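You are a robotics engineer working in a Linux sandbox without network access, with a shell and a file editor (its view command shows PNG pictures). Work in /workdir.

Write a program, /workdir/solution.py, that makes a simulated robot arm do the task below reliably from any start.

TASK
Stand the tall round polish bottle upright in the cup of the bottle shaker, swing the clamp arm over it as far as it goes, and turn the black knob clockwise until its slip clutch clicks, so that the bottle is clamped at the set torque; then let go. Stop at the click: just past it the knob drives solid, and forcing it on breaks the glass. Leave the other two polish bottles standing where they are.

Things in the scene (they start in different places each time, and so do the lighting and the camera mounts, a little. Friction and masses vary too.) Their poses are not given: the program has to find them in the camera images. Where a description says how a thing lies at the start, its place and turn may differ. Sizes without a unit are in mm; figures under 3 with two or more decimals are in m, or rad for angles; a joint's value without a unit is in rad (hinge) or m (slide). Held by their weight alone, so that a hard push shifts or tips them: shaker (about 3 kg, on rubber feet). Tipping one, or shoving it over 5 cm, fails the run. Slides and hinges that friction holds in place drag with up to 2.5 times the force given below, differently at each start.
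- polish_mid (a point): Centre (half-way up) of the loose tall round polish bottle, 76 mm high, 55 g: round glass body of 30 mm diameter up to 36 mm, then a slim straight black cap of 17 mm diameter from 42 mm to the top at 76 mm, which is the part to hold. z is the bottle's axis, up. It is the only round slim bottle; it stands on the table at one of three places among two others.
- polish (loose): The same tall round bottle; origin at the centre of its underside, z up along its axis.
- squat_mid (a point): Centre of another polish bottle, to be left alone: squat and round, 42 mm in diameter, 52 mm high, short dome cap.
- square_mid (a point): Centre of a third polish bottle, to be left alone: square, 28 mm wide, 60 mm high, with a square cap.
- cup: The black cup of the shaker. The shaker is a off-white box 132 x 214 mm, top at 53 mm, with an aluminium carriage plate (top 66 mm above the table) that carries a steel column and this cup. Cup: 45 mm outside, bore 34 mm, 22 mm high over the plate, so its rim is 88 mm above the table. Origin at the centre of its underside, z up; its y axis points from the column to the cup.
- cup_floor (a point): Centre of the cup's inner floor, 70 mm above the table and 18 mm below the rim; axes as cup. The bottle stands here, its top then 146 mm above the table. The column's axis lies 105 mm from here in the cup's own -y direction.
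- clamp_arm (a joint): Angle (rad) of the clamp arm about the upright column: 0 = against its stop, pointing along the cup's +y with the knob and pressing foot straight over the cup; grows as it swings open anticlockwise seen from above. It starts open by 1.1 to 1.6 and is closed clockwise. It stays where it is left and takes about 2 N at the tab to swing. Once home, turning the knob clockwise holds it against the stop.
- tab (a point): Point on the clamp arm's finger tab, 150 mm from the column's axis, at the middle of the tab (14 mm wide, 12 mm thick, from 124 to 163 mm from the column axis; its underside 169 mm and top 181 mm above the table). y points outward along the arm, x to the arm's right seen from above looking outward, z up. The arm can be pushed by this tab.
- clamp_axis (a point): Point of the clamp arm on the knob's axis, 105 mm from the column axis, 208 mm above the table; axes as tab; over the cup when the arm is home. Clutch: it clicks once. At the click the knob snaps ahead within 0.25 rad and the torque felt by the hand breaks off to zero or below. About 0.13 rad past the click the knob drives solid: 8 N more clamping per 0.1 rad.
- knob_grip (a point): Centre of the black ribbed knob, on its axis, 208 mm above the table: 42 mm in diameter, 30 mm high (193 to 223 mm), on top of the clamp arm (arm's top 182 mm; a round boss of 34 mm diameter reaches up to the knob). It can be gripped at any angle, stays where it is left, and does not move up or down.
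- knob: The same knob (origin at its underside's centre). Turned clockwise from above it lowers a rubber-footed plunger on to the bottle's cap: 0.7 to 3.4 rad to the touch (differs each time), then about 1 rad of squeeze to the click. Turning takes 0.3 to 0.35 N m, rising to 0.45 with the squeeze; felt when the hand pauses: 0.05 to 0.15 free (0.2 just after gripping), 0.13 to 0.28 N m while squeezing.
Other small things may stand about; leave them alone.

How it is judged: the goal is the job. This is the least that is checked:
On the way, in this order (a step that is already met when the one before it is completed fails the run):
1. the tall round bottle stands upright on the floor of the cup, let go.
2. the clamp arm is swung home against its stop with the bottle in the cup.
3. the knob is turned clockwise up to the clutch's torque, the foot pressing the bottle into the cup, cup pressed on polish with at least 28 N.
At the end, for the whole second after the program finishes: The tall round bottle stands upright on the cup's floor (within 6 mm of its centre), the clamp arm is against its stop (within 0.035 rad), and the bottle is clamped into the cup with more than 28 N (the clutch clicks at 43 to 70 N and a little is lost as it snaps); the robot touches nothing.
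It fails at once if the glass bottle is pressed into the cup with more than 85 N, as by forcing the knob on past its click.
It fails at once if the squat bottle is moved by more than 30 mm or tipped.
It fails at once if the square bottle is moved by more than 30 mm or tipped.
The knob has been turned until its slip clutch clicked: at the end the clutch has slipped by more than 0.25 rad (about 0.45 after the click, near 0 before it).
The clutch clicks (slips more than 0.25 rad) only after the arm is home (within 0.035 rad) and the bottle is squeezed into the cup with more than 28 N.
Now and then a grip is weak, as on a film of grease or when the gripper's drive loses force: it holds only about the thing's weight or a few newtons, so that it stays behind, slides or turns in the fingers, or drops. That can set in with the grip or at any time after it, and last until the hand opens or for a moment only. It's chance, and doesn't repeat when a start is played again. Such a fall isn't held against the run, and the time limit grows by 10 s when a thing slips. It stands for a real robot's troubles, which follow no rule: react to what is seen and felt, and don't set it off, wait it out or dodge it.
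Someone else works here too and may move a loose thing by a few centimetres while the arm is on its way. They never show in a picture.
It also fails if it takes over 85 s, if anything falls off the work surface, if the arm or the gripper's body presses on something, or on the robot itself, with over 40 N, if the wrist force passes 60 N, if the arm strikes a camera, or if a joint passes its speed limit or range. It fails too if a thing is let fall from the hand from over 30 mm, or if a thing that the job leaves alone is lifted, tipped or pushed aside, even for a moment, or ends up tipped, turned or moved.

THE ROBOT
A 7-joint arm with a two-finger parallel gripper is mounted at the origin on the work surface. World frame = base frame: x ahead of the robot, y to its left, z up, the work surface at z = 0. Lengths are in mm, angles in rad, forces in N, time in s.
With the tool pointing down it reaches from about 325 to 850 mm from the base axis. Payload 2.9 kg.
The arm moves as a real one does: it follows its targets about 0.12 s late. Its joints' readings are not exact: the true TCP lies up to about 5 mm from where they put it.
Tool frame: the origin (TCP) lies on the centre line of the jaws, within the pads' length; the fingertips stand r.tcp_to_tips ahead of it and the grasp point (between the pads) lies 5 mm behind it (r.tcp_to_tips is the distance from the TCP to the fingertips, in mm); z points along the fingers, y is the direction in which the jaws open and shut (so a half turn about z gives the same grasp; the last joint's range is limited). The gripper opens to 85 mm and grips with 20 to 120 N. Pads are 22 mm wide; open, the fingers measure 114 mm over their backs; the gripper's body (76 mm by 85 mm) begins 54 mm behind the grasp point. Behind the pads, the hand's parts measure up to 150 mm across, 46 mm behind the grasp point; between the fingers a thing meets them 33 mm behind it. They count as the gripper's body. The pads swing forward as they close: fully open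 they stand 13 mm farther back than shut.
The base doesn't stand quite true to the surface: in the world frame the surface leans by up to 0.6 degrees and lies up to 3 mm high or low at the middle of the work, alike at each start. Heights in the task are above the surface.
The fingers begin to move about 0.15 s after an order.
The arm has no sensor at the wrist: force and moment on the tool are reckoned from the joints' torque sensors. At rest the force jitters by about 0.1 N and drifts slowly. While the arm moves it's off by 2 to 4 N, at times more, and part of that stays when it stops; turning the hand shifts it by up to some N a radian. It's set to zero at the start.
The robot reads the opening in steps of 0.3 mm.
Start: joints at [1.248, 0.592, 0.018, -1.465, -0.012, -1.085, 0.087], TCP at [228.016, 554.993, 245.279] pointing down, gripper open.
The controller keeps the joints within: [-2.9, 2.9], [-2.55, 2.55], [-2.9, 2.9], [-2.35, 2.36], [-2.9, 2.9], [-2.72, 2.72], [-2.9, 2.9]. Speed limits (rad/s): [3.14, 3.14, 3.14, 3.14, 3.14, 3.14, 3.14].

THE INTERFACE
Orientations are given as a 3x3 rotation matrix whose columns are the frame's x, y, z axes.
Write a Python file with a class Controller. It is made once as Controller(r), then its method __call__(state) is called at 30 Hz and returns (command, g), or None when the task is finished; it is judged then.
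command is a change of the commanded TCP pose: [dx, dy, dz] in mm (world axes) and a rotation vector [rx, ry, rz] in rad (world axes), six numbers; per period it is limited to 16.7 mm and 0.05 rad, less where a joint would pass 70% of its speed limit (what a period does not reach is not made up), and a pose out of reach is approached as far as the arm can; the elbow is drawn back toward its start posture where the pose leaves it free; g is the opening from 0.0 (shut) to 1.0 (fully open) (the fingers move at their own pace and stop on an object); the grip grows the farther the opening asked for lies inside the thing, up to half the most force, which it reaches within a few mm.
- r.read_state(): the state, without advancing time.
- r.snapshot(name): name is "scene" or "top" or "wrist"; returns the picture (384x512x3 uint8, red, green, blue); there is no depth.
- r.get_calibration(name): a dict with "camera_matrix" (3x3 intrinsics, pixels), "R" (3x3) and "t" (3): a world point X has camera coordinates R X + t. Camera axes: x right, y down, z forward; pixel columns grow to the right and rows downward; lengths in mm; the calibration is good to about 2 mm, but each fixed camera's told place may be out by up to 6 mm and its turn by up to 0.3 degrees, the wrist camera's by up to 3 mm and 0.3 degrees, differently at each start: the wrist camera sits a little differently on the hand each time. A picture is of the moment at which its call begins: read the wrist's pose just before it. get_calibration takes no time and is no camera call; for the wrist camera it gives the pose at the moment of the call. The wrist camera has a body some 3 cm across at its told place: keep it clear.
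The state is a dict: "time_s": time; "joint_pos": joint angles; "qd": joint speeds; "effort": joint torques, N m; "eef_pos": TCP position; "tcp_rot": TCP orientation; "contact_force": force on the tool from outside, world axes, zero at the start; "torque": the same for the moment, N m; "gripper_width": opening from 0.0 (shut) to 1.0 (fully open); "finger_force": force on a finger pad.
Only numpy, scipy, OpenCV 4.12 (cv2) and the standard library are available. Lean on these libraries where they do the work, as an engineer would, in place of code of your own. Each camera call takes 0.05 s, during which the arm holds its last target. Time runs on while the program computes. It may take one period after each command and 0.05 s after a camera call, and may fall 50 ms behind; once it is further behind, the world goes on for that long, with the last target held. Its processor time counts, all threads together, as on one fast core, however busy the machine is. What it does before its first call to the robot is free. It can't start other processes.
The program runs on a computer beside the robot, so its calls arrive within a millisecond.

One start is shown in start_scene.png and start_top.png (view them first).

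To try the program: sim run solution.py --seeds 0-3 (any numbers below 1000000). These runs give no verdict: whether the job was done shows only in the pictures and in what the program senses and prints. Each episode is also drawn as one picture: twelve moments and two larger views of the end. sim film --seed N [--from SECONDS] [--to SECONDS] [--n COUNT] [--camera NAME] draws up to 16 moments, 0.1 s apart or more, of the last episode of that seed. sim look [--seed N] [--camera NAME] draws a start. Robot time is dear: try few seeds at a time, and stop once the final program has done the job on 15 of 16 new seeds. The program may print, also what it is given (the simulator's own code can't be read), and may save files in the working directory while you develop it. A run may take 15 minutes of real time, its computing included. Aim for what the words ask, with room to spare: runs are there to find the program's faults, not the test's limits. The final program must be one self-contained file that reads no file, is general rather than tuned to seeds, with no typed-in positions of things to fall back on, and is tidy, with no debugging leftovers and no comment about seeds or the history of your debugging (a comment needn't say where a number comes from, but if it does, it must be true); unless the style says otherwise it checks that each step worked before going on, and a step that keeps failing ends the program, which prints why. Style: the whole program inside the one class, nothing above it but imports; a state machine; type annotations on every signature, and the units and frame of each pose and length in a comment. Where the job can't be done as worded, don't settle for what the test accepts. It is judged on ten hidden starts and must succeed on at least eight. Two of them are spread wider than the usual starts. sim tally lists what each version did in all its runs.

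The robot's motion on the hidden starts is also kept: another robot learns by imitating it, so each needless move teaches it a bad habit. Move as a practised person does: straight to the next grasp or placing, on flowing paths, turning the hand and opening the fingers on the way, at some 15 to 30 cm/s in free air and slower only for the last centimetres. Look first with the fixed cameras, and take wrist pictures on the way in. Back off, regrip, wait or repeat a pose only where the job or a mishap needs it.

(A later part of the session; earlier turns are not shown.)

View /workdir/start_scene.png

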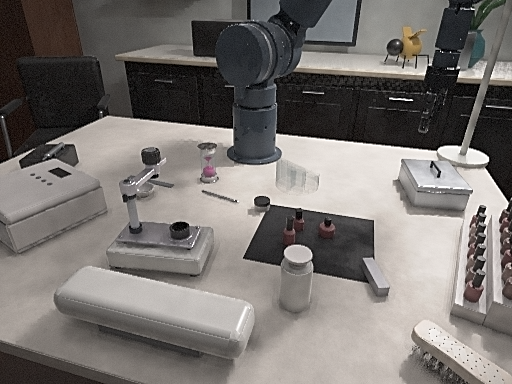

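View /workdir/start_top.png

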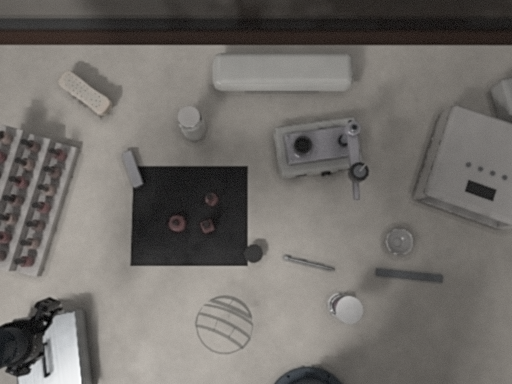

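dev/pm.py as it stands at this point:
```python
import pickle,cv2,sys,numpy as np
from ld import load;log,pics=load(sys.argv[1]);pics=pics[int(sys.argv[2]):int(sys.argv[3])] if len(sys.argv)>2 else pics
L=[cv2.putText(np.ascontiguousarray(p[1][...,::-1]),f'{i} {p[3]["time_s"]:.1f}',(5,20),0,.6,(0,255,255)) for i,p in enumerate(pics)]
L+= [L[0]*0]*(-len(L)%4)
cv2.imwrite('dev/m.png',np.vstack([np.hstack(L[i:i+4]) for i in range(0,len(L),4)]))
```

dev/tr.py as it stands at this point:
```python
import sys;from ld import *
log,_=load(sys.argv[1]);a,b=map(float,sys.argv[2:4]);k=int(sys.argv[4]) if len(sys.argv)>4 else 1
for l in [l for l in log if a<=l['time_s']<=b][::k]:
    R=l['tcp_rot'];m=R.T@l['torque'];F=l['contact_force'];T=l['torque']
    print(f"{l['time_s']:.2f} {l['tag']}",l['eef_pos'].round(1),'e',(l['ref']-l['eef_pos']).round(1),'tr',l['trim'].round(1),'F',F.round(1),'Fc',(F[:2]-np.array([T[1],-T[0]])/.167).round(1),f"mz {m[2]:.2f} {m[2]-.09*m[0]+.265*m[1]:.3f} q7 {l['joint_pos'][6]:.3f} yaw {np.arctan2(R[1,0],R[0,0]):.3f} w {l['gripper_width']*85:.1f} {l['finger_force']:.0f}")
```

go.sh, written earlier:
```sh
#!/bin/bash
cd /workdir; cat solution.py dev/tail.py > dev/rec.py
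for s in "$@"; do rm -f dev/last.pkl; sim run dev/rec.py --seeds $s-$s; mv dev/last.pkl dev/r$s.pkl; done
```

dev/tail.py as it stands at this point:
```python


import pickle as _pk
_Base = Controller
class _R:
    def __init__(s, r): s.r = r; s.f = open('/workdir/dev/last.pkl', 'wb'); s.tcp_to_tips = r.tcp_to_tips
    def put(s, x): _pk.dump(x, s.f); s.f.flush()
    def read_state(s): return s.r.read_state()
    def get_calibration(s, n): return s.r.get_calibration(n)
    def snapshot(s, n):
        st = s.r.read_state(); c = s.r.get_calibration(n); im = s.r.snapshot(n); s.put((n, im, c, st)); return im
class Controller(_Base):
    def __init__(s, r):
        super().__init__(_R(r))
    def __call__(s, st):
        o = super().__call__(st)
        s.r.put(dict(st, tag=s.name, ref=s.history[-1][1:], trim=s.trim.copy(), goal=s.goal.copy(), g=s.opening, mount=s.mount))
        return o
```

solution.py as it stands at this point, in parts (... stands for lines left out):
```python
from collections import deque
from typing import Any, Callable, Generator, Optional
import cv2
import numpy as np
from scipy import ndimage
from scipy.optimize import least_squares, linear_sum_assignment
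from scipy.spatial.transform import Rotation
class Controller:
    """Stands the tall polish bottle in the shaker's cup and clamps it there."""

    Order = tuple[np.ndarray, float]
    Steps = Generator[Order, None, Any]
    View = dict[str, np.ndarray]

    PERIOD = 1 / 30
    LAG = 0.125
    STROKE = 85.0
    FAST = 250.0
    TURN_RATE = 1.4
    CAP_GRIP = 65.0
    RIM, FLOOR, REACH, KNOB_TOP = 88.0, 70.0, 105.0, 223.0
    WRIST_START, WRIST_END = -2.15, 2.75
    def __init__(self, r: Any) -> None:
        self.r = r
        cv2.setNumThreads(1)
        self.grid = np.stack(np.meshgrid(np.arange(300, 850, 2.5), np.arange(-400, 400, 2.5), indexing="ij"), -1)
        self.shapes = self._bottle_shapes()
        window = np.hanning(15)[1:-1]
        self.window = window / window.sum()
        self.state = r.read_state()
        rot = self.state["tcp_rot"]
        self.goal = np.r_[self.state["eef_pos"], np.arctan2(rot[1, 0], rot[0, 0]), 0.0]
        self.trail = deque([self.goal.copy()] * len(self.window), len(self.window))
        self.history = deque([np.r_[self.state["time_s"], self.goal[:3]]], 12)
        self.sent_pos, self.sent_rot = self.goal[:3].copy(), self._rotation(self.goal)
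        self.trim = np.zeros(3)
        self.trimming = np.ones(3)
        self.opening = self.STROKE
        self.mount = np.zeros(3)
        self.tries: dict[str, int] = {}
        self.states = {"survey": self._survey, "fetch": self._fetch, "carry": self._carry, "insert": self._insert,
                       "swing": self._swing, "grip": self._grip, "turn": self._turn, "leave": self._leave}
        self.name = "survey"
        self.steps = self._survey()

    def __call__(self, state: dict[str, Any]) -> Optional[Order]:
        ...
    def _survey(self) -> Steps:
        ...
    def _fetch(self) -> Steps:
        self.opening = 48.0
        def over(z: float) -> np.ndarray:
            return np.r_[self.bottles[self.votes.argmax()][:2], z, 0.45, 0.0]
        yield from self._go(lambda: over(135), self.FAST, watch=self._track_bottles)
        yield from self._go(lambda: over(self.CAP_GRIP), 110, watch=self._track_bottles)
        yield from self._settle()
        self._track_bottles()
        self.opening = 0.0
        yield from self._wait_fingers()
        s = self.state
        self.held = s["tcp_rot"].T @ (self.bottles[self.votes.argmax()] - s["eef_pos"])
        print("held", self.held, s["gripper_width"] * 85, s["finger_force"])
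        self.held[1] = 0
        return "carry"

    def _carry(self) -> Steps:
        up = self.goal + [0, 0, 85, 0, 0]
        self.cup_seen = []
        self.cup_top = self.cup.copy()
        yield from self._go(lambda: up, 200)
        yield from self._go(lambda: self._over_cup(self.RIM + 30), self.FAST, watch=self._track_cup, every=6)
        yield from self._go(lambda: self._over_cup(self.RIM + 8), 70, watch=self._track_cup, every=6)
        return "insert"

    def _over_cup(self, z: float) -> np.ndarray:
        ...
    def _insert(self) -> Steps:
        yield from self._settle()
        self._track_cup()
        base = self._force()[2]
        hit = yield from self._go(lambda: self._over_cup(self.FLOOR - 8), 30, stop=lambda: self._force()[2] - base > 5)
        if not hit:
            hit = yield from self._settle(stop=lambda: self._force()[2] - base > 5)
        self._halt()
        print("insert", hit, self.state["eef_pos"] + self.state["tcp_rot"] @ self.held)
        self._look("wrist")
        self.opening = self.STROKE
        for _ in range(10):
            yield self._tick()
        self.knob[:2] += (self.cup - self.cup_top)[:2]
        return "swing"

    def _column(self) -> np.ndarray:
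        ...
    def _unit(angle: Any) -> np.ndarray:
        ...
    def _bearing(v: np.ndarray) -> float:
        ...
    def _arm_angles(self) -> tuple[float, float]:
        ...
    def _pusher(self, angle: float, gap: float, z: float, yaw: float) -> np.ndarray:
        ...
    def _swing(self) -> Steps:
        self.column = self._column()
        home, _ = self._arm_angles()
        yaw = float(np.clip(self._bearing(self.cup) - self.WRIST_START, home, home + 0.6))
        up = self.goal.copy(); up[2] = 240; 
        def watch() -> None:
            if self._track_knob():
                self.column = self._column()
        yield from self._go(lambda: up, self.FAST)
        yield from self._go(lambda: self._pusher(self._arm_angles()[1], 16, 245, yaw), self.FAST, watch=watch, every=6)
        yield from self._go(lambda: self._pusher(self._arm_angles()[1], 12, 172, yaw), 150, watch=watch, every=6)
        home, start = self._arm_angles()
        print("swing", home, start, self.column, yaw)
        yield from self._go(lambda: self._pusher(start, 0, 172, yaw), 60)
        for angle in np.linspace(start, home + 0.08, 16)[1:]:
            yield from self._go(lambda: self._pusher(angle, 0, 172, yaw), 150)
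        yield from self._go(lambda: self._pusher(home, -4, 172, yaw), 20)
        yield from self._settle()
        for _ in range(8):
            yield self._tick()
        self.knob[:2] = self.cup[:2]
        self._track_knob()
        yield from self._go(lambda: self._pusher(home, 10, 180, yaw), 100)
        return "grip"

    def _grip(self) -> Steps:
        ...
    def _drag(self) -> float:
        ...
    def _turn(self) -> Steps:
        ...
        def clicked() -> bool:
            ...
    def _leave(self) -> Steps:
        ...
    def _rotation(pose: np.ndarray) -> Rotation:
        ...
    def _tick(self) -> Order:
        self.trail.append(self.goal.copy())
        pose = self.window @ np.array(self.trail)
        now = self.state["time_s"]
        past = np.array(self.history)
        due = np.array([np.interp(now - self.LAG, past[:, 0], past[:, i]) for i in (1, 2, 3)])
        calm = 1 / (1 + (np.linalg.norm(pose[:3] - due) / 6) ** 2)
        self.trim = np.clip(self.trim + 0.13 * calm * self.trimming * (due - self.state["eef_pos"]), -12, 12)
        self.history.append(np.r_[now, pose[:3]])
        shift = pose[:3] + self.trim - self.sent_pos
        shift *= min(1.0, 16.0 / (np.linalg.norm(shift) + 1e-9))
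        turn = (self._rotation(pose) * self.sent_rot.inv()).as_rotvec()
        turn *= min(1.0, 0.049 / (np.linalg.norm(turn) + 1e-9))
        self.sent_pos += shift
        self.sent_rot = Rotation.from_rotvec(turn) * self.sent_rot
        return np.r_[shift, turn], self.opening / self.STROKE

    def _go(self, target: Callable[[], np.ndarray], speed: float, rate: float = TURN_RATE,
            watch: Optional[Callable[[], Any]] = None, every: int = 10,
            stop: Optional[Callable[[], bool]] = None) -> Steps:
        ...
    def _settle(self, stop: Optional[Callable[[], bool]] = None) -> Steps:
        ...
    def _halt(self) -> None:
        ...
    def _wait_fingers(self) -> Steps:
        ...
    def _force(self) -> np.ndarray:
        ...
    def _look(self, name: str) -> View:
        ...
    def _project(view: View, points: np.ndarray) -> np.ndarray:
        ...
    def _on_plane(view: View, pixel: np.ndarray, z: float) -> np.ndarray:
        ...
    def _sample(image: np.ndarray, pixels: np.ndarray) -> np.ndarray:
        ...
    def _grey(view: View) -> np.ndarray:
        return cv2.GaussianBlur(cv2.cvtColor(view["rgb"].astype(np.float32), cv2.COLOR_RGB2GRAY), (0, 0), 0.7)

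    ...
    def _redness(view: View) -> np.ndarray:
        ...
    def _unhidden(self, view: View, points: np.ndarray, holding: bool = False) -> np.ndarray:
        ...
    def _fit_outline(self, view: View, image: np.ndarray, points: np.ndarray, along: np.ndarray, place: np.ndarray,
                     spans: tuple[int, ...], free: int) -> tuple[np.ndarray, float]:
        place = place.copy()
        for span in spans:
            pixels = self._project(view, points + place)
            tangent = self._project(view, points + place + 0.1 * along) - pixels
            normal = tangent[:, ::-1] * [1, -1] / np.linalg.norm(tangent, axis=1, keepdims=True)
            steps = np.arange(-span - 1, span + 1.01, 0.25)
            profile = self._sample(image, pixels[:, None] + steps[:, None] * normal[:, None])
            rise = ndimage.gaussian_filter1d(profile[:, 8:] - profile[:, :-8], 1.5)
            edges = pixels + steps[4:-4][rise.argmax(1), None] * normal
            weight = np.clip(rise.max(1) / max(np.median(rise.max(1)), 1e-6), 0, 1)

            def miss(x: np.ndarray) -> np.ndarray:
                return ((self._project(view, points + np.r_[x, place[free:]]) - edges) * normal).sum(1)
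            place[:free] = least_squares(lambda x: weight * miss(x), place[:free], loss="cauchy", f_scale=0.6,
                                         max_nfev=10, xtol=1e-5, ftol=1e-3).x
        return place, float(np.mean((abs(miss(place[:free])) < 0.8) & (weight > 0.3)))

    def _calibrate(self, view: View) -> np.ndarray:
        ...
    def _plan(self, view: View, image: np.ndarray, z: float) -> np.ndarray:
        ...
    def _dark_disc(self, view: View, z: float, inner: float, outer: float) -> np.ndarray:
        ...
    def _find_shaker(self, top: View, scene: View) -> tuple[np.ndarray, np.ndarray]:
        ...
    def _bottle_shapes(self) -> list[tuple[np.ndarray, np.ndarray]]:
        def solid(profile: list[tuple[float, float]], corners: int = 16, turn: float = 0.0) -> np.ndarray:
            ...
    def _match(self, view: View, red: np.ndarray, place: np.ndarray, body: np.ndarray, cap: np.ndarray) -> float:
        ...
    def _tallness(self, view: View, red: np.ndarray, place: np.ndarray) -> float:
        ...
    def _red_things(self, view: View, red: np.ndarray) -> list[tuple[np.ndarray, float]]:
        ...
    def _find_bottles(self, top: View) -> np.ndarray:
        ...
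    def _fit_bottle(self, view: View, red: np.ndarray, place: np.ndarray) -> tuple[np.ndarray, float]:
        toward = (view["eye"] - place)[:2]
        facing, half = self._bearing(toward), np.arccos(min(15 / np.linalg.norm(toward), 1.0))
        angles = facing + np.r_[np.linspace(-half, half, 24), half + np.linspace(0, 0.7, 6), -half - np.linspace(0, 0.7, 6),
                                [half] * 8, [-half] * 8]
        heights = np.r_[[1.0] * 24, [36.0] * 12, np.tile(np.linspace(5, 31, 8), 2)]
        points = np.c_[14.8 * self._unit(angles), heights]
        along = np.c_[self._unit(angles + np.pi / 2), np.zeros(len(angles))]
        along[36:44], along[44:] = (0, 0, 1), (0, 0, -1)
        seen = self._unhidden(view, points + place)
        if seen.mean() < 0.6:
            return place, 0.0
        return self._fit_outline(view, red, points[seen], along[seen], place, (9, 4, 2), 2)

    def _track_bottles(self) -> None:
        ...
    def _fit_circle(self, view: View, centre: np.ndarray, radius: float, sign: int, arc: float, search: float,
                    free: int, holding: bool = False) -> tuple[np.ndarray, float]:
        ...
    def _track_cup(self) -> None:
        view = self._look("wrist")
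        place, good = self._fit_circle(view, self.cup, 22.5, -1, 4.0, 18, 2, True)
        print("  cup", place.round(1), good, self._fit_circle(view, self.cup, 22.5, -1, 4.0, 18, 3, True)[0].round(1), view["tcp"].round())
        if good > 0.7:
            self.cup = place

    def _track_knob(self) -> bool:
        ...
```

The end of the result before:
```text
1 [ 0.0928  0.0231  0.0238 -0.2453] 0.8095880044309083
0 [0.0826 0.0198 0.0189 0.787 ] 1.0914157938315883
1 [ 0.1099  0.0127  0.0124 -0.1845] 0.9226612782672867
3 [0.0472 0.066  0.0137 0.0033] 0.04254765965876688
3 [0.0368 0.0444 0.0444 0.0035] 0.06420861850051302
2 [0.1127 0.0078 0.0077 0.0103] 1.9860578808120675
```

```bash
cd /workdir; python3 - <<'E'
s=open('solution.py').read()
s=s.replace('LAG = 0.125','LAG = 0.15')
a=s.index('        past = np.array(self.history)');b=s.index('        turn = (self._rotation(pose)')
s=s[:a]+'''        past = np.array(self.history)
        due = np.array([np.interp(now - self.LAG, past[:, 0], past[:, i]) for i in (1, 2, 3)])
        calm = 1 / (1 + (np.linalg.norm(self.sent_pos - due) / 8) ** 2)
        self.trim += 0.3 * calm * self.trimming * (np.clip(due - self.state["eef_pos"], -12, 12) - self.trim)
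        shift = pose[:3] + self.trim - self.sent_pos
        shift *= min(1.0, 16.0 / (np.linalg.norm(shift) + 1e-9))
        self.history.append(np.r_[now, self.sent_pos + shift])
        self.pose = pose
'''+s[b:]
s=s.replace('''cv2.GaussianBlur(cv2.cvtColor(view["rgb"].astype(np.float32), cv2.COLOR_RGB2GRAY), (0, 0), 0.7)''','''cv2.GaussianBlur(cv2.cvtColor(view["rgb"].astype(np.float32), cv2.COLOR_RGB2GRAY), (0, 0), 0.7)''')
s=s.replace('''profile = self._sample(image, pixels[:, None] + steps[:, None] * normal[:, None])''','''profile = self._sample(image, pixels[:, None] + steps[:, None] * normal[:, None]) ** gamma''')
s=s.replace('spans: tuple[int, ...], free: int)','spans: tuple[int, ...], free: int, gamma: float = 1.8)').replace('(9, 4, 2), 2)','(9, 4, 2), 2, 1.0)')
s=s.replace('''self._fit_circle(view, self.cup, 22.5, -1, 4.0, 18, 2, True)
        print("  cup", place.round(1), good, self._fit_circle(view, self.cup, 22.5, -1, 4.0, 18, 3, True)[0].round(1), view["tcp"].round())''','''self._fit_circle(view, self.cup, 22.5, -1, 4.0, 18, 3, True)
        print("  cup", place.round(1), good, view["tcp"].round())''')
s=s.replace('self._over_cup(self.RIM + 30), self.FAST, watch=self._track_cup, every=6)','self._over_cup(self.cup[2] + 28), self.FAST, watch=self._track_cup, every=5)')
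s=s.replace('self._over_cup(self.RIM + 8), 70, watch=self._track_cup, every=6)','self._over_cup(self.cup[2] + 18), 50, watch=self._track_cup, every=3)\n        yield from self._go(lambda: self._over_cup(self.cup[2] + 5), 40)')
a=s.index('        yield from self._settle()\n        self._track_cup()');b=s.index('        self.opening = self.STROKE\n        for')
s=s[:a]+'''        base = self._force()[2]
        self.trimming[2] = 0
        hit = yield from self._go(lambda: self._over_cup(self.cup[2] - 24), 9, stop=lambda: self._force()[2] - base > 6)
        self._halt()
        print("insert", hit, self.state["eef_pos"] + self.state["tcp_rot"] @ self.held, self.cup)
        for _ in range(8):
            yield self._tick()
        self._look("wrist")
        self.trimming[2] = 1
        if self.state["eef_pos"][2] - self.held[2] > 80: return "end"
'''+s[b:]
s=s.replace('''        yield from self._go(lambda: self._pusher(home, -4, 172, yaw), 20)
        yield from self._settle()
''','''        self.trimming[:] = 0
        yield from self._go(lambda: self._pusher(home, -4, 172, yaw), 12)
        yield from self._settle()
''').replace('''        yield from self._go(lambda: self._pusher(home, 10, 180''','''        self.trimming[:] = 1
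        yield from self._go(lambda: self._pusher(home, 10, 180''')
open('solution.py','w').write(s)
E
sed -i 's/ref=s.history\[-1\]\[1:\]/ref=s.pose[:3]/' dev/tail.py; dev/go.sh 0; python3 dev/pm.py r0; python3 dev/tr.py r0 6.3 11 1
```

```text
seed 0: ran (25.92 s, 0.1 s of it while the program computed)
  peaks (forces smoothed over 0.04 s; joint_speed as a share of its limit): {'wrist_N': 27.53, 'joint_speed': 0.49}
  printed:
    survey [[470.42325143 364.12383609   0.        ]
     [418.47296304 233.04678487   0.        ]
     [528.90203978 193.69630825   0.        ]] [-0.06       -0.01802465  0.02632257] [652.5 -75.   88. ] [ 522.5 -140.   223. ] [-2.08126418 -0.28540544 -1.01684167]
      bottle 2 [527.2 195.5   0. ] 0.8260869565217391 [-0.24 -0.02  0.06] [331. 431. 208.]
      bottle 2 [528.6 194.3   0. ] 0.8846153846153846 [-0.3  -0.05  0.12] [384. 371. 192.]
      bottle 2 [529.4 193.7   0. ] 0.8653846153846154 [-0.36 -0.1   0.17] [435. 308. 171.]
      bottle 2 [529.8 193.9   0. ] 0.7884615384615384 [-0.36 -0.1   0.22] [522. 195. 134.]
      bottle 2 [530.  193.8   0. ] 0.9807692307692307 [-0.36 -0.1   0.28] [535. 199. 100.]
      bottle 2 [530.1 193.5   0. ] 0.8846153846153846 [-0.36 -0.1   0.34] [530. 193.  64.]
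    held [-2.14307433  0.22262606 65.84776004] 15.112880562060889 58.43645095825195
      cup [652.5 -75.   88. ] 0.0 [525. 192. 115.]
      cup [652.5 -75.   88. ] 0.0 [531. 188. 144.]
      cup [652.5 -75.   88. ] 0.0 [547. 158. 154.]
      cup [652.5 -75.   88. ] 0.0 [564. 120. 160.]
      cup [651.  -79.5  84.1] 1.0 [583.  83. 168.]
      cup [650.9 -77.8  85.3] 1.0 [601.  46. 173.]
      cup [651.  -77.   85.9] 1.0 [617.   8. 175.]
      cup [651.  -76.6  86. ] 1.0 [631. -25. 176.]
      cup [651.  -76.6  86. ] 0.0 [641. -51. 177.]
    insert True [651.06814128 -76.65857843  69.20240046] [650.95843556 -76.55890083  86.00255526]
      knob [ 521.  -141.6  223. ] 0.0 [651.2 -75.8 203.7]
      knob [ 521.  -141.6  223. ] 0.0 [640.9 -82.  239. ]
      knob [ 521.  -141.6  223. ] 0.0 [594.5 -99.9 244.5]
      knob [ 521.  -141.6  223. ] 0.0 [ 548.1 -119.7  245.7]
      knob [ 520.8 -140.7  222.8] 0.9512195121951219 [ 501.7 -139.9  246.6]
      knob [ 520.9 -140.6  223.8] 0.9791666666666666 [ 448.4 -163.3  247.4]
      knob [ 520.9 -140.6  223.8] 0.0 [ 425.6 -169.6  239.5]
    swing 1.2663079250158888 2.7898756925569455 [ 619.47889486 -176.72894883] 1.870026985990711
      knob [651.  -76.6 223.8] 0.0 [609.2 -42.2 173. ]
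      knob [651.  -76.6 223.8] 0.0 [589.1 -38.1 215.6]
      knob [651.  -76.6 223.8] 0.0 [600.4 -38.9 245.3]
      knob [651.  -76.6 223.8] 0.0 [633.7 -63.4 248.3]
      knob [651.  -76.6 223.8] 0.0 [649.6 -75.3 241. ]
      knob [651.  -76.6 223.8] 0.0 [650.  -80.8 208.6]
      knob [651.  -76.6 223.8] 0.0 [652.6 -76.1 211.6]
    turn True -0.6679998729836915
      knob [651.  -76.6 223.8] 0.0 [650.6 -76.8 212.2]
      knob [651.  -76.6 223.8] 0.0 [650.9 -74.9 211.5]
      knob [651.  -76.6 223.8] 0.0 [649.2 -76.8 210.7]
      knob [647.1 -78.3 223.4] 0.9791666666666666 [652.  -76.6 271.8]
seed 0 drawn, picture: /workdir/pics/film_11_0.png
1 run
6.35 carry [637.9 -40.1 176.7] e [  7.6 -19.7   0.6] tr [-0.1 -1.4 -8.2] F [ 2.6 -0.4 -0.3] Fc [ 4.7 -0.5] mz 0.07 0.162 q7 -0.518 yaw 0.534 w 15.1 58
6.38 carry [639.7 -46.9 176.9] e [  8.1 -18.    0.5] tr [-0.1 -1.4 -8.2] F [ 1.2 -2.9 -0.1] Fc [ 2.3 -4.5] mz 0.04 0.074 q7 -0.525 yaw 0.533 w 15.1 58
6.42 carry [641.3 -51.2 177. ] e [  8.4 -17.7   0.1] tr [ 0.  -1.6 -8.2] F [-1.7 -1.2 -1.3] Fc [-2.7 -2.1] mz -0.02 -0.080 q7 -0.533 yaw 0.536 w 15.1 58
6.50 carry [647.  -60.2 177. ] e [  4.  -11.6  -0.5] tr [-0.2 -1.6 -8.2] F [ 1.  -0.2 -0.6] Fc [ 1.6 -0.7] mz -0.00 0.023 q7 -0.550 yaw 0.542 w 15.1 58
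6.53 carry [648.2 -64.6 176.5] e [ 3.7 -9.2 -0.8] tr [-0.2 -1.6 -8.1] F [ 1.4 -1.7 -1.6] Fc [ 3. -3.] mz 0.06 0.116 q7 -0.554 yaw 0.541 w 15.1 58
6.57 carry [649.2 -67.7 176. ] e [ 3.3 -7.2 -1.5] tr [-0.1 -1.9 -7.9] F [ 0.1 -0.5 -1.6] Fc [ 0.5 -0.6] mz 0.05 0.070 q7 -0.559 yaw 0.543 w 15.1 58
6.60 carry [650.5 -69.7 175.6] e [ 2.2 -5.7 -2.5] tr [-0.1 -1.9 -7.7] F [ 1.3 -0.4 -0.2] Fc [ 2.5 -0.9] mz 0.04 0.093 q7 -0.563 yaw 0.545 w 15.1 58
6.63 carry [651.8 -71.6 175.1] e [ 1.  -3.9 -3.4] tr [-0.3 -1.7 -7.5] F [ 1.1  1.1 -0.3] Fc [2.1 1.9] mz 0.04 0.095 q7 -0.567 yaw 0.546 w 15.1 58
6.67 carry [652.7 -73.7 174.2] e [ 0.1 -1.9 -4.1] tr [-0.6 -1.5 -7.2] F [ 1.4  1.5 -0.5] Fc [2.6 2.9] mz 0.07 0.136 q7 -0.570 yaw 0.547 w 15.1 58
6.70 carry [653.3 -75.6 173.2] e [-0.5  0.1 -4.5] tr [-0.7 -1.3 -7. ] F [ 2.9  0.7 -1. ] Fc [5.4 1.4] mz 0.12 0.237 q7 -0.571 yaw 0.547 w 15.1 58
6.73 carry [653.1 -76.8 171.9] e [-0.3  1.3 -4.6] tr [-0.7 -1.  -6.7] F [ 2.2 -0.9 -1. ] Fc [ 4.2 -1.6] mz 0.08 0.163 q7 -0.573 yaw 0.547 w 15.1 59
6.77 carry [652.4 -77.1 170.6] e [ 0.4  1.6 -4.7] tr [-0.5 -0.8 -6.5] F [ 0.1 -1.1 -1.5] Fc [ 0.6 -2.1] mz 0.03 0.039 q7 -0.573 yaw 0.547 w 15.1 59
6.80 carry [652.3 -76.7 169.6] e [ 0.5  1.3 -5.1] tr [-0.4 -0.8 -6.4] F [-0.2 -0.3 -1.1] Fc [-0.2 -0.4] mz -0.00 -0.003 q7 -0.573 yaw 0.548 w 15.1 59
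6.83 insert [652.3 -76.1 168.9] e [ 0.4  0.6 -5.7] tr [-0.3 -0.8 -6.4] F [ 1.4 -0.4 -1.5] Fc [ 2.9 -1.2] mz 0.05 0.109 q7 -0.573 yaw 0.549 w 15.1 59
6.87 insert [652.3 -75.6 168.4] e [ 0.5  0.2 -6.4] tr [-0.3 -0.8 -6.4] F [ 0.5  1.1 -0.7] Fc [1.1 1.9] mz 0.04 0.075 q7 -0.573 yaw 0.550 w 15.1 59
6.90 insert [652.7 -75.6 167.7] e [ 0.   0.1 -7. ] tr [-0.4 -0.8 -6.4] F [ 0.5 -0.1  1.8] Fc [1.2 0.2] mz 0.04 0.080 q7 -0.573 yaw 0.550 w 15.1 59
6.93 insert [654.  -75.8 167. ] e [-1.2  0.4 -7.4] tr [-0.6 -0.7 -6.4] F [ 0.9 -0.3  0.1] Fc [ 1.9 -0.5] mz 0.04 0.079 q7 -0.573 yaw 0.550 w 15.1 59
6.97 insert [655.3 -76.1 166.1] e [-2.5  0.6 -7.5] tr [-1.2 -0.6 -6.4] F [ 0.3 -1.1 -0.3] Fc [ 0.6 -2.2] mz -0.01 -0.010 q7 -0.573 yaw 0.550 w 15.1 59
7.00 insert [656.3 -76.1 165. ] e [-3.5  0.6 -7.3] tr [-1.8 -0.5 -6.4] F [ 1.  -0.9 -1. ] Fc [ 1.6 -2.1] mz -0.01 0.005 q7 -0.573 yaw 0.551 w 15.1 59
7.03 insert [656.2 -75.8 163.6] e [-3.4  0.3 -6.6] tr [-2.3 -0.5 -6.4] F [ 1.9 -1.6 -1.1] Fc [ 3.6 -3.6] mz 0.04 0.098 q7 -0.573 yaw 0.551 w 15.1 59
7.07 insert [655.5 -75.5 161.9] e [-2.7  0.  -5.4] tr [-2.5 -0.6 -6.4] F [ 1.1 -0.  -0.2] Fc [ 2.  -0.2] mz 0.02 0.061 q7 -0.573 yaw 0.552 w 15.1 59
7.10 insert [654.4 -75.4 160.1] e [-1.6 -0.  -4.1] tr [-2.5 -0.6 -6.4] F [1.3 0.5 0.2] Fc [2.4 0.9] mz 0.05 0.107 q7 -0.573 yaw 0.552 w 15.1 59
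7.13 insert [653.2 -75.5 158.6] e [-0.4  0.1 -2.9] tr [-2.3 -0.6 -6.4] F [1.6 0.2 0.3] Fc [3.5 0.5] mz 0.09 0.179 q7 -0.573 yaw 0.552 w 15.1 59
7.17 insert [652.3 -75.6 157.5] e [ 0.5  0.1 -2.1] tr [-2.1 -0.5 -6.4] F [ 2.2 -0.3  0.4] Fc [ 4.6 -0.4] mz 0.11 0.215 q7 -0.573 yaw 0.552 w 15.1 59
7.20 insert [651.8 -75.5 156.7] e [ 1.   0.  -1.7] tr [-1.9 -0.5 -6.4] F [ 2.6  0.6 -0.7] Fc [5.4 1.2] mz 0.14 0.271 q7 -0.572 yaw 0.551 w 15.1 59
7.23 insert [651.7 -75.3 156.3] e [ 1.1 -0.2 -1.6] tr [-1.8 -0.6 -6.4] F [ 2.8  0.4 -1. ] Fc [5.9 0.6] mz 0.14 0.283 q7 -0.572 yaw 0.551 w 15.1 59
7.27 insert [651.8 -75.2 156.1] e [ 1.  -0.3 -1.6] tr [-1.7 -0.7 -6.4] F [ 2.9  0.4 -0.7] Fc [5.9 0.6] mz 0.14 0.286 q7 -0.571 yaw 0.550 w 15.1 59
7.30 insert [652.1 -75.2 155.9] e [ 0.7 -0.2 -1.7] tr [-1.6 -0.7 -6.4] F [ 2.7 -1.2 -0.9] Fc [ 5.6 -2.7] mz 0.11 0.225 q7 -0.571 yaw 0.550 w 15.1 59
7.33 insert [652.4 -75.4 155.7] e [ 0.4 -0.1 -1.8] tr [-1.6 -0.7 -6.4] F [ 2.1 -1.5 -0.9] Fc [ 4.2 -3.1] mz 0.08 0.158 q7 -0.571 yaw 0.550 w 15.1 59
7.37 insert [652.6 -75.3 155.4] e [ 0.1 -0.1 -1.8] tr [-1.6 -0.7 -6.4] F [ 2.  -1.2 -0.3] Fc [ 4.  -2.5] mz 0.07 0.149 q7 -0.570 yaw 0.551 w 15.1 59
7.40 insert [652.8 -74.9 154.9] e [-0.  -0.5 -1.7] tr [-1.7 -0.8 -6.4] F [ 2.  -1.6 -0.4] Fc [ 4.2 -3.3] mz 0.08 0.155 q7 -0.570 yaw 0.551 w 15.1 59
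7.43 insert [653.  -74.4 154.5] e [-0.2 -1.  -1.6] tr [-1.7 -1.1 -6.4] F [ 2.2 -1.9 -1. ] Fc [ 4.5 -4.4] mz 0.06 0.142 q7 -0.570 yaw 0.552 w 15.1 59
7.47 insert [653.2 -74.1 154.2] e [-0.5 -1.3 -1.5] tr [-1.8 -1.3 -6.4] F [ 2.7 -1.7 -1.4] Fc [ 5.5 -3.9] mz 0.10 0.203 q7 -0.569 yaw 0.552 w 15.1 59
7.50 insert [653.5 -74.1 153.9] e [-0.7 -1.3 -1.6] tr [-2.  -1.5 -6.4] F [ 2.9 -0.9 -0.2] Fc [ 5.8 -2. ] mz 0.11 0.227 q7 -0.569 yaw 0.552 w 15.1 59
7.53 insert [653.3 -74.4 153.6] e [-0.6 -1.1 -1.5] tr [-2.  -1.6 -6.4] F [ 3.4 -0.2 -0.1] Fc [ 6.6 -0.8] mz 0.14 0.279 q7 -0.569 yaw 0.552 w 15.1 59
7.57 insert [652.9 -74.9 153.1] e [-0.1 -0.5 -1.3] tr [-2.  -1.6 -6.4] F [ 2.3  0.1 -0.2] Fc [4.8 0. ] mz 0.10 0.214 q7 -0.569 yaw 0.551 w 15.1 59
7.60 insert [652.6 -75.5 152.7] e [ 0.2  0.  -1.2] tr [-1.9 -1.5 -6.4] F [3.  0.8 1.1] Fc [6.5 1.9] mz 0.14 0.309 q7 -0.569 yaw 0.551 w 15.1 59
7.63 insert [652.4 -76.  152.4] e [ 0.4  0.6 -1.2] tr [-1.8 -1.3 -6.4] F [ 2.5  0.4 -0.9] Fc [5.1 0.7] mz 0.11 0.235 q7 -0.569 yaw 0.550 w 15.1 59
7.67 insert [652.1 -76.4 152. ] e [ 0.7  1.  -1.2] tr [-1.6 -1.1 -6.4] F [ 2.6  0.6 -0.8] Fc [5.5 1.2] mz 0.15 0.284 q7 -0.569 yaw 0.550 w 15.1 59
7.70 insert [652.1 -76.6 151.7] e [ 0.7  1.2 -1.1] tr [-1.5 -0.9 -6.4] F [ 2.7  0.5 -0.9] Fc [5.6 0.8] mz 0.13 0.264 q7 -0.569 yaw 0.550 w 15.1 59
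7.73 insert [652.1 -76.6 151.4] e [ 0.7  1.2 -1.1] tr [-1.5 -0.7 -6.4] F [ 2.5  0.8 -1.3] Fc [5.2 1.3] mz 0.14 0.263 q7 -0.568 yaw 0.549 w 15.1 59
7.77 insert [652.3 -76.5 151.1] e [ 0.5  1.  -1.2] tr [-1.4 -0.6 -6.4] F [ 2.9  0.7 -1. ] Fc [5.9 1.1] mz 0.15 0.294 q7 -0.568 yaw 0.549 w 15.1 59
7.80 insert [652.5 -76.2 150.8] e [ 0.3  0.8 -1.2] tr [-1.4 -0.5 -6.4] F [ 2.5  0.6 -0.7] Fc [4.9 0.9] mz 0.12 0.230 q7 -0.567 yaw 0.549 w 15.1 59
7.83 insert [652.6 -75.9 150.5] e [ 0.2  0.5 -1.1] tr [-1.4 -0.5 -6.4] F [ 2.1  0.1 -0.1] Fc [ 4.1 -0.1] mz 0.11 0.195 q7 -0.567 yaw 0.549 w 15.1 59
7.87 insert [652.6 -75.8 150.1] e [ 0.1  0.4 -1.1] tr [-1.4 -0.5 -6.4] F [ 2.2 -0.3  0.3] Fc [ 4.1 -0.6] mz 0.12 0.202 q7 -0.567 yaw 0.549 w 15.1 59
7.90 insert [652.7 -75.8 149.8] e [ 0.1  0.3 -1.1] tr [-1.4 -0.4 -6.4] F [ 1.8 -0.2  0.3] Fc [ 3.3 -0.6] mz 0.12 0.179 q7 -0.566 yaw 0.549 w 15.1 59
7.93 insert [652.8 -75.8 149.6] e [ 0.   0.4 -1.1] tr [-1.4 -0.4 -6.4] F [ 1.7 -0.4 -0.3] Fc [ 3.  -1.1] mz 0.13 0.174 q7 -0.566 yaw 0.549 w 15.1 59
7.97 insert [652.8 -75.8 149.3] e [-0.   0.4 -1.2] tr [-1.4 -0.3 -6.4] F [ 0.8 -1.1  0.4] Fc [ 0.9 -2.3] mz 0.08 0.072 q7 -0.566 yaw 0.549 w 15.1 59
8.00 insert [652.7 -75.7 149. ] e [ 0.   0.3 -1.2] tr [-1.4 -0.3 -6.4] F [ 1.1 -1.   0.6] Fc [ 1.7 -2.1] mz 0.08 0.097 q7 -0.565 yaw 0.549 w 15.1 59
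8.03 insert [652.6 -75.6 148.6] e [ 0.2  0.1 -1. ] tr [-1.3 -0.3 -6.4] F [ 1.7 -0.6  0.3] Fc [ 3.2 -1.3] mz 0.10 0.168 q7 -0.565 yaw 0.549 w 15.1 59
8.07 insert [652.6 -75.4 148.1] e [ 0.2 -0.  -0.9] tr [-1.3 -0.3 -6.4] F [ 1.8 -0.6  0.3] Fc [ 3.3 -1.3] mz 0.10 0.166 q7 -0.565 yaw 0.549 w 15.1 59
8.10 insert [652.5 -75.3 147.8] e [ 0.3 -0.2 -0.8] tr [-1.2 -0.4 -6.4] F [ 2.1 -0.   0.2] Fc [ 3.8 -0.2] mz 0.13 0.205 q7 -0.565 yaw 0.549 w 15.1 59
8.13 insert [652.5 -75.2 147.5] e [ 0.3 -0.3 -0.9] tr [-1.2 -0.4 -6.4] F [ 1.6 -0.5  0.4] Fc [ 2.8 -1. ] mz 0.10 0.145 q7 -0.564 yaw 0.549 w 15.1 59
8.17 insert [652.6 -75.1 147.3] e [ 0.2 -0.3 -1. ] tr [-1.2 -0.5 -6.4] F [ 1.2 -0.7  0.4] Fc [ 1.9 -1.6] mz 0.09 0.118 q7 -0.564 yaw 0.550 w 15.1 59
8.20 insert [652.6 -75.1 147.1] e [ 0.2 -0.3 -1. ] tr [-1.2 -0.5 -6.4] F [ 0.9 -1.1  0.8] Fc [ 1.2 -2.3] mz 0.08 0.079 q7 -0.564 yaw 0.550 w 15.1 59
8.23 insert [652.6 -75.  146.8] e [ 0.1 -0.4 -1. ] tr [-1.2 -0.6 -6.4] F [ 0.1 -1.6  1.3] Fc [-0.6 -3.4] mz 0.05 0.002 q7 -0.564 yaw 0.550 w 15.1 59
8.27 insert [652.7 -75.  146.5] e [ 0.1 -0.4 -1. ] tr [-1.1 -0.7 -6.4] F [-0.3 -1.6  1.1] Fc [-1.5 -3.4] mz 0.04 -0.037 q7 -0.564 yaw 0.550 w 15.1 59
8.30 insert [652.7 -74.9 146.2] e [ 0.1 -0.5 -1. ] tr [-1.1 -0.8 -6.4] F [-0.5 -1.7  1.6] Fc [-1.9 -3.6] mz 0.04 -0.049 q7 -0.564 yaw 0.550 w 15.1 59
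8.33 insert [652.7 -75.  145.9] e [ 0.1 -0.4 -1. ] tr [-1.1 -0.8 -6.4] F [-0.6 -1.9  2.3] Fc [-2.3 -3.5] mz 0.02 -0.078 q7 -0.564 yaw 0.550 w 15.1 59
8.37 insert [652.7 -75.2 145.5] e [ 0.  -0.2 -1. ] tr [-1.1 -0.8 -6.4] F [-0.1 -1.8  1.1] Fc [-1.  -3.5] mz 0.05 -0.014 q7 -0.564 yaw 0.550 w 15.1 59
8.40 insert [652.8 -75.5 145.2] e [-0.   0.1 -0.9] tr [-1.1 -0.7 -6.4] F [-0.9 -0.9  1.1] Fc [-2.6 -1.6] mz 0.02 -0.070 q7 -0.564 yaw 0.549 w 15.1 59
8.43 insert [652.9 -75.7 144.9] e [-0.1  0.3 -1. ] tr [-1.2 -0.6 -6.4] F [-0.6 -1.3  1.1] Fc [-2.  -2.5] mz 0.03 -0.049 q7 -0.564 yaw 0.549 w 15.1 59
8.47 insert [652.9 -75.8 144.6] e [-0.1  0.4 -1. ] tr [-1.2 -0.6 -6.4] F [-0.1 -1.   1. ] Fc [-1. -2.] mz 0.05 0.002 q7 -0.563 yaw 0.549 w 15.1 59
8.50 insert [652.9 -75.8 144.3] e [-0.1  0.4 -1. ] tr [-1.2 -0.5 -6.4] F [ 0.3 -0.5  1. ] Fc [-0.4 -1. ] mz 0.08 0.048 q7 -0.563 yaw 0.549 w 15.1 59
8.53 insert [652.9 -75.8 144. ] e [-0.1  0.4 -1. ] tr [-1.2 -0.5 -6.4] F [ 0.4 -0.5  0.7] Fc [ 0.1 -1.1] mz 0.09 0.063 q7 -0.563 yaw 0.549 w 15.1 59
8.57 insert [652.9 -75.8 143.7] e [-0.1  0.3 -1. ] tr [-1.2 -0.5 -6.4] F [ 0.1 -0.7  1. ] Fc [-0.6 -1.4] mz 0.07 0.024 q7 -0.563 yaw 0.549 w 15.1 59
8.60 insert [652.9 -75.7 143.5] e [-0.1  0.3 -1. ] tr [-1.2 -0.4 -6.4] F [ 0.2 -1.5  0.3] Fc [-0.4 -3.3] mz 0.06 0.020 q7 -0.563 yaw 0.549 w 15.1 59
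8.63 insert [652.9 -75.7 143.2] e [-0.1  0.2 -1. ] tr [-1.3 -0.4 -6.4] F [-0.4 -1.6  0.3] Fc [-1.6 -3.4] mz 0.04 -0.036 q7 -0.562 yaw 0.549 w 15.1 59
8.67 insert [652.9 -75.6 142.9] e [-0.1  0.2 -1.1] tr [-1.3 -0.4 -6.4] F [-0.7 -1.3  0.5] Fc [-2.2 -2.9] mz 0.03 -0.052 q7 -0.562 yaw 0.549 w 15.1 59
8.70 insert [652.9 -75.6 142.6] e [-0.1  0.1 -1.1] tr [-1.3 -0.4 -6.4] F [-0.5 -1.3  0.9] Fc [-2.  -2.8] mz 0.04 -0.044 q7 -0.562 yaw 0.549 w 15.1 59
8.73 insert [652.9 -75.5 142.3] e [-0.1  0.1 -1.1] tr [-1.3 -0.4 -6.4] F [ 0.2 -1.2  0.7] Fc [-0.5 -2.8] mz 0.06 0.016 q7 -0.562 yaw 0.549 w 15.1 59
8.77 insert [652.9 -75.4 142. ] e [-0.1  0.  -1.1] tr [-1.3 -0.4 -6.4] F [ 0.2 -1.5  0.2] Fc [-0.4 -3.3] mz 0.08 0.027 q7 -0.562 yaw 0.549 w 15.1 59
8.80 insert [652.8 -75.4 141.7] e [-0.1 -0.1 -1.1] tr [-1.3 -0.4 -6.4] F [ 0.2 -1.3  0.5] Fc [-0.5 -2.9] mz 0.07 0.020 q7 -0.562 yaw 0.549 w 15.1 59
8.83 insert [652.8 -75.3 141.4] e [-0.  -0.1 -1.1] tr [-1.3 -0.4 -6.4] F [-0.3 -1.1  0.6] Fc [-1.4 -2.5] mz 0.06 -0.009 q7 -0.561 yaw 0.549 w 15.1 59
8.87 insert [652.8 -75.3 141.1] e [-0.  -0.2 -1.1] tr [-1.3 -0.5 -6.4] F [-0.2 -1.   0.8] Fc [-1.3 -2.3] mz 0.06 0.002 q7 -0.561 yaw 0.549 w 15.1 59
8.90 insert [652.8 -75.2 140.8] e [-0.  -0.2 -1.1] tr [-1.3 -0.5 -6.4] F [-0.4 -1.3  0.4] Fc [-1.6 -3. ] mz 0.06 -0.015 q7 -0.561 yaw 0.550 w 15.1 59
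8.93 insert [652.8 -75.1 140.5] e [-0.  -0.3 -1.1] tr [-1.3 -0.6 -6.4] F [-0.7 -1.5  0.8] Fc [-2.2 -3.3] mz 0.05 -0.043 q7 -0.561 yaw 0.550 w 15.1 59
8.97 insert [652.8 -75.1 140.2] e [-0.  -0.4 -1. ] tr [-1.3 -0.6 -6.4] F [-1.  -2.3  1. ] Fc [-3.  -4.8] mz 0.02 -0.098 q7 -0.561 yaw 0.550 w 15.1 59
9.00 insert [652.8 -75.  139.9] e [-0.  -0.4 -1. ] tr [-1.3 -0.7 -6.4] F [-1.1 -2.3  1.4] Fc [-3.3 -4.7] mz 0.01 -0.114 q7 -0.561 yaw 0.550 w 15.1 59
9.03 insert [652.8 -75.  139.6] e [-0.  -0.5 -1. ] tr [-1.3 -0.8 -6.4] F [-1.5 -2.9  0.9] Fc [-4.  -6.2] mz -0.01 -0.161 q7 -0.561 yaw 0.550 w 15.1 59
9.07 insert [652.8 -75.  139.3] e [-0.  -0.5 -1. ] tr [-1.3 -0.8 -6.4] F [-1.9 -2.8  1. ] Fc [-4.9 -6. ] mz -0.03 -0.202 q7 -0.561 yaw 0.550 w 15.1 59
9.10 insert [652.8 -75.1 139. ] e [-0.  -0.3 -1. ] tr [-1.3 -0.9 -6.4] F [-1.5 -1.8  0.2] Fc [-3.9 -4. ] mz -0.02 -0.148 q7 -0.561 yaw 0.550 w 15.1 59
9.13 insert [652.8 -75.4 138.6] e [-0.1 -0.  -1. ] tr [-1.3 -0.8 -6.4] F [-1.1 -1.4  0.5] Fc [-3.1 -2.8] mz 0.01 -0.100 q7 -0.561 yaw 0.549 w 15.1 59
9.17 insert [652.9 -75.7 138.4] e [-0.1  0.2 -1. ] tr [-1.4 -0.7 -6.4] F [-0.4 -1.   0.6] Fc [-1.5 -2. ] mz 0.05 -0.018 q7 -0.561 yaw 0.549 w 15.1 59
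9.20 insert [652.9 -75.8 138.1] e [-0.1  0.4 -1. ] tr [-1.4 -0.6 -6.4] F [-0.3 -1.4  1.3] Fc [-1.6 -2.5] mz 0.04 -0.026 q7 -0.561 yaw 0.549 w 15.1 59
9.23 insert [652.9 -75.9 137.8] e [-0.1  0.4 -1. ] tr [-1.4 -0.6 -6.4] F [-0.9 -1.   1.2] Fc [-2.6 -1.8] mz 0.03 -0.055 q7 -0.561 yaw 0.549 w 15.1 59
9.27 insert [652.9 -75.8 137.5] e [-0.1  0.4 -1. ] tr [-1.4 -0.5 -6.4] F [-0.6 -0.8  2.1] Fc [-2.1 -1.3] mz 0.04 -0.040 q7 -0.560 yaw 0.549 w 15.1 59
9.30 insert [652.9 -75.8 137.2] e [-0.1  0.3 -1. ] tr [-1.5 -0.5 -6.4] F [ 0.  -1.3  1.6] Fc [-0.7 -2.4] mz 0.05 0.007 q7 -0.560 yaw 0.549 w 15.1 59
9.33 insert [652.9 -75.7 136.9] e [-0.1  0.3 -1.1] tr [-1.5 -0.5 -6.4] F [ 0.3 -0.9  1.5] Fc [-0.2 -1.7] mz 0.07 0.039 q7 -0.560 yaw 0.549 w 15.1 59
9.37 insert [652.9 -75.7 136.6] e [-0.1  0.3 -1.1] tr [-1.5 -0.4 -6.4] F [ 1.  -0.6  0.8] Fc [ 1.3 -1.3] mz 0.10 0.109 q7 -0.560 yaw 0.549 w 15.1 59
9.40 insert [652.9 -75.7 136.3] e [-0.1  0.3 -1.1] tr [-1.5 -0.4 -6.4] F [ 0.4 -1.1  0.5] Fc [ 0.1 -2.3] mz 0.07 0.047 q7 -0.560 yaw 0.549 w 15.1 59
9.43 insert [652.9 -75.7 136.1] e [-0.1  0.3 -1.1] tr [-1.5 -0.3 -6.4] F [-0.3 -1.3  0.4] Fc [-1.3 -2.8] mz 0.02 -0.037 q7 -0.560 yaw 0.549 w 15.1 59
9.47 insert [652.9 -75.7 135.8] e [-0.1  0.2 -1.1] tr [-1.5 -0.3 -6.4] F [ 0.5 -1.6  0.2] Fc [ 0.5 -3.6] mz 0.06 0.036 q7 -0.560 yaw 0.549 w 15.1 59
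9.50 insert [652.8 -75.6 135.5] e [-0.1  0.2 -1.1] tr [-1.5 -0.3 -6.4] F [ 1.  -1.3 -0.3] Fc [ 1.5 -3. ] mz 0.09 0.100 q7 -0.559 yaw 0.549 w 15.1 59
9.53 insert [652.8 -75.5 135.2] e [-0.   0.1 -1.1] tr [-1.5 -0.3 -6.4] F [ 1.2 -1.7 -0. ] Fc [ 1.8 -3.7] mz 0.09 0.093 q7 -0.559 yaw 0.549 w 15.1 59
9.57 insert [652.9 -75.5 135.1] e [0. 0. 0.] tr [-1.5 -0.3 -6.4] F [-0.6 -0.9  4.9] Fc [-2.4 -1.8] mz 0.05 -0.038 q7 -0.559 yaw 0.549 w 15.1 59
9.60 insert [652.9 -75.5 135. ] e [-0. -0.  0.] tr [-1.6 -0.3 -6.4] F [-1.  -1.   6.1] Fc [-3.  -1.9] mz 0.04 -0.063 q7 -0.559 yaw 0.549 w 15.1 59
9.63 insert [652.9 -75.5 135. ] e [-0. -0.  0.] tr [-1.6 -0.3 -6.4] F [-1.5 -0.6  8.4] Fc [-4.4 -1.4] mz 0.03 -0.106 q7 -0.559 yaw 0.549 w 15.1 59
9.67 insert [652.9 -75.5 135. ] e [-0. -0.  0.] tr [-1.6 -0.3 -6.4] F [-1.8 -1.   8.7] Fc [-4.7 -2. ] mz 0.02 -0.118 q7 -0.558 yaw 0.549 w 15.1 59
9.70 insert [652.9 -75.5 135. ] e [-0. -0.  0.] tr [-1.6 -0.3 -6.4] F [-1.6 -1.2  7.9] Fc [-4.3 -2.3] mz 0.02 -0.113 q7 -0.558 yaw 0.548 w 15.1 59
9.73 insert [652.9 -75.5 135. ] e [-0.1 -0.   0. ] tr [-1.6 -0.3 -6.4] F [-1.6 -1.3  8.5] Fc [-4.5 -2.6] mz 0.03 -0.117 q7 -0.558 yaw 0.548 w 15.1 59
9.77 insert [652.9 -75.5 135. ] e [-0.1 -0.   0. ] tr [-1.6 -0.3 -6.4] F [-1.8 -1.5  8.4] Fc [-4.8 -3. ] mz 0.02 -0.129 q7 -0.558 yaw 0.548 w 15.1 59
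9.80 insert [652.9 -75.5 135. ] e [-0.1 -0.1  0. ] tr [-1.6 -0.3 -6.4] F [-1.7 -1.5  8.4] Fc [-4.7 -3.2] mz 0.02 -0.131 q7 -0.558 yaw 0.548 w 15.1 59
9.83 insert [652.9 -75.5 135. ] e [-0.1 -0.1  0. ] tr [-1.6 -0.3 -6.4] F [-1.7 -1.6  8.8] Fc [-4.7 -3.2] mz 0.02 -0.129 q7 -0.558 yaw 0.548 w 15.1 59
9.92 insert [653.  -75.4 135. ] e [-0.1 -0.1  0. ] tr [-1.7 -0.3 -6.4] F [-1.9 -1.9  9.3] Fc [-5.3 -3.9] mz 0.03 -0.148 q7 -0.557 yaw 0.548 w 15.1 59
9.95 insert [653.  -75.4 135. ] e [-0.1 -0.1  0. ] tr [-1.7 -0.3 -6.4] F [-2.  -2.   9.3] Fc [-5.4 -4.1] mz 0.03 -0.150 q7 -0.557 yaw 0.549 w 15.1 59
9.98 insert [653.  -75.4 135. ] e [-0.1 -0.1  0. ] tr [-1.7 -0.4 -6.4] F [-2.1 -2.2  9.3] Fc [-5.5 -4.4] mz 0.03 -0.151 q7 -0.557 yaw 0.549 w 15.1 59
10.02 insert [653.  -75.4 135. ] e [-0.1 -0.1  0. ] tr [-1.7 -0.4 -6.4] F [-2.4 -2.2  9.3] Fc [-6.2 -4.5] mz 0.01 -0.184 q7 -0.557 yaw 0.549 w 15.1 59
10.05 insert [653.  -75.4 134.9] e [-0.2 -0.1  0.1] tr [-1.8 -0.4 -6.3] F [-0.7 -2.2  3. ] Fc [-2.8 -4.6] mz 0.03 -0.090 q7 -0.557 yaw 0.549 w 16.6 8
10.08 insert [653.2 -75.1 134.5] e [-0.4 -0.4  0.5] tr [-1.8 -0.5 -6.2] F [ 1.6 -0.9  1.3] Fc [ 3.1 -1.7] mz 0.06 0.124 q7 -0.557 yaw 0.549 w 20.9 0
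10.12 insert [653.2 -74.8 134.2] e [-0.3 -0.8  0.8] tr [-1.9 -0.7 -6. ] F [ 2.6 -0.6  0.9] Fc [ 5. -1.] mz 0.10 0.202 q7 -0.557 yaw 0.549 w 25.9 0
10.15 insert [653.  -74.5 134.2] e [-0.2 -1.   0.8] tr [-1.9 -0.9 -5.9] F [ 2.8 -0.3  1.4] Fc [ 5.6 -0.5] mz 0.12 0.251 q7 -0.557 yaw 0.549 w 30.8 0
10.18 insert [653.1 -74.4 134.4] e [-0.2 -1.1  0.7] tr [-1.9 -1.1 -5.8] F [ 3.1 -0.8  1.2] Fc [ 6.  -1.6] mz 0.11 0.234 q7 -0.557 yaw 0.549 w 35.7 0
10.22 swing [652.8 -74.5 134.3] e [ 0.1 -1.1  0.8] tr [-1.8 -1.2 -5.7] F [ 2.4 -1.4  0.6] Fc [ 4.8 -3. ] mz 0.09 0.185 q7 -0.557 yaw 0.549 w 40.7 0
10.25 swing [652.5 -74.6 134. ] e [ 0.3 -0.9  1.4] tr [-1.7 -1.3 -5.5] F [ 2.5 -0.9  0.6] Fc [ 5.1 -2.1] mz 0.10 0.214 q7 -0.557 yaw 0.549 w 45.6 0
10.28 swing [652.3 -75.1 133.8] e [ 0.6 -0.5  2.4] tr [-1.6 -1.3 -5.3] F [ 2.7 -1.7  0.1] Fc [ 5.3 -3.6] mz 0.10 0.198 q7 -0.557 yaw 0.548 w 50.6 0
10.32 swing [652.2 -75.6 133.7] e [0.7 0.1 3.9] tr [-1.5 -1.2 -5. ] F [ 2.1 -1.4  0.6] Fc [ 4.3 -2.6] mz 0.09 0.181 q7 -0.557 yaw 0.548 w 55.5 0
10.35 swing [652.3 -76.  133.9] e [0.6 0.5 6.1] tr [-1.4 -1.  -4.9] F [ 1.7 -1.3  0.7] Fc [ 3.3 -2.3] mz 0.07 0.133 q7 -0.557 yaw 0.547 w 60.5 0
10.38 swing [652.4 -76.2 134.1] e [0.5 0.7 9.5] tr [-1.4 -0.9 -4.8] F [ 1.6 -0.7  0.8] Fc [ 3.2 -1.4] mz 0.06 0.125 q7 -0.557 yaw 0.547 w 65.1 0
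10.42 swing [652.4 -76.2 134. ] e [ 0.5  0.7 14.4] tr [-1.4 -0.9 -4.7] F [ 1.6 -0.3  0.7] Fc [ 3.2 -0.7] mz 0.07 0.140 q7 -0.557 yaw 0.547 w 69.8 0
10.45 swing [652.4 -76.3 133.9] e [ 0.5  0.7 20.4] tr [-1.4 -0.9 -4.4] F [ 1.6 -0.1 -0. ] Fc [ 3.2 -0.1] mz 0.08 0.151 q7 -0.557 yaw 0.547 w 74.4 0
10.48 swing [651.9 -76.1 133.9] e [ 1.   0.5 27.2] tr [-1.3 -0.8 -4.2] F [ 2.8  0.4 -0.6] Fc [4.9 0.8] mz 0.08 0.177 q7 -0.557 yaw 0.548 w 78.8 0
10.52 swing [649.8 -75.6 134.9] e [ 3.1  0.1 33.8] tr [-1.2 -0.8 -3.9] F [ 2.6 -0.6 -3.1] Fc [ 4.9 -1.6] mz 0.07 0.171 q7 -0.557 yaw 0.548 w 83.1 0
10.55 swing [647.  -75.3 137.7] e [ 5.9 -0.3 39.1] tr [-1.  -0.9 -3.7] F [ 0.6 -0.2 -3. ] Fc [ 2.  -0.7] mz 0.09 0.147 q7 -0.557 yaw 0.549 w 84.9 0
10.58 swing [645.9 -75.1 142.9] e [ 7.  -0.4 42.1] tr [-0.8 -0.9 -3.5] F [ 0.7 -0.2 -3.7] Fc [ 2.2 -1. ] mz 0.09 0.149 q7 -0.557 yaw 0.549 w 84.9 0
10.62 swing [646.4 -75.1 150.3] e [ 6.5 -0.4 43.1] tr [-0.7 -0.9 -3.3] F [ 0.1 -0.5 -2.9] Fc [ 0.6 -1.6] mz 0.01 0.027 q7 -0.557 yaw 0.549 w 84.9 0
10.65 swing [647.6 -75.3 158.9] e [ 5.2 -0.3 42.7] tr [-0.6 -0.9 -3.2] F [ 1.3 -0.8 -1.8] Fc [ 2.8 -2.1] mz 0.06 0.113 q7 -0.557 yaw 0.549 w 84.9 0
10.68 swing [648.9 -75.4 168. ] e [ 3.6 -0.3 41.4] tr [-0.5 -0.9 -3.1] F [ 2.6 -0.6 -1.4] Fc [ 5.1 -1.6] mz 0.10 0.200 q7 -0.557 yaw 0.549 w 84.9 0
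10.72 swing [649.9 -75.4 177.1] e [ 2.  -0.5 39.6] tr [-0.5 -0.9 -3.1] F [ 1.1 -1.3  0.4] Fc [ 2.1 -2.6] mz 0.02 0.052 q7 -0.557 yaw 0.549 w 84.9 0
10.75 swing [650.5 -75.4 186.2] e [ 0.  -1.1 37. ] tr [-0.4 -0.9 -3. ] F [ 0.8 -1.5 -1.5] Fc [ 1.8 -3.6] mz 0.01 0.038 q7 -0.557 yaw 0.549 w 84.9 0
10.78 swing [650.9 -75.5 195.2] e [-2.7 -1.9 33.5] tr [-0.4 -0.9 -3. ] F [ 1.9 -0.3 -0.7] Fc [ 4.3 -0.8] mz 0.09 0.185 q7 -0.557 yaw 0.549 w 84.9 0
10.82 swing [651.2 -75.8 203.7] e [-6.2 -3.  29.3] tr [-0.3 -0.9 -2.9] F [ 1.7 -1.5 -0.1] Fc [ 3.4 -3.3] mz 0.05 0.113 q7 -0.557 yaw 0.550 w 84.9 0
10.90 swing [649.9 -76.9 221.5] e [-9.4 -3.8 14.8] tr [-0.3 -0.8 -2.8] F [ 2.2 -0.3 -1.7] Fc [ 4.7 -1.5] mz 0.10 0.199 q7 -0.572 yaw 0.563 w 84.9 0
10.93 swing [649.3 -77.6 226.5] e [-14.2  -5.3  11.9] tr [-0.4 -0.8 -2.6] F [ 1.5 -0.7 -1.5] Fc [ 3.  -2.1] mz 0.04 0.093 q7 -0.579 yaw 0.570 w 84.9 0
10.97 swing [648.4 -78.1 230.1] e [-19.6  -7.5   9.7] tr [-0.7 -0.9 -2.3] F [ 2.6 -0.3 -1.3] Fc [ 5.5 -1.5] mz 0.12 0.234 q7 -0.592 yaw 0.582 w 84.9 0
11.00 swing [647.7 -78.6 233.2] e [-25.9  -9.8   7.3] tr [-0.9 -1.  -2.3] F [ 2.4  0.7 -2.9] Fc [4.4 0.3] mz 0.06 0.143 q7 -0.610 yaw 0.600 w 84.9 0
```

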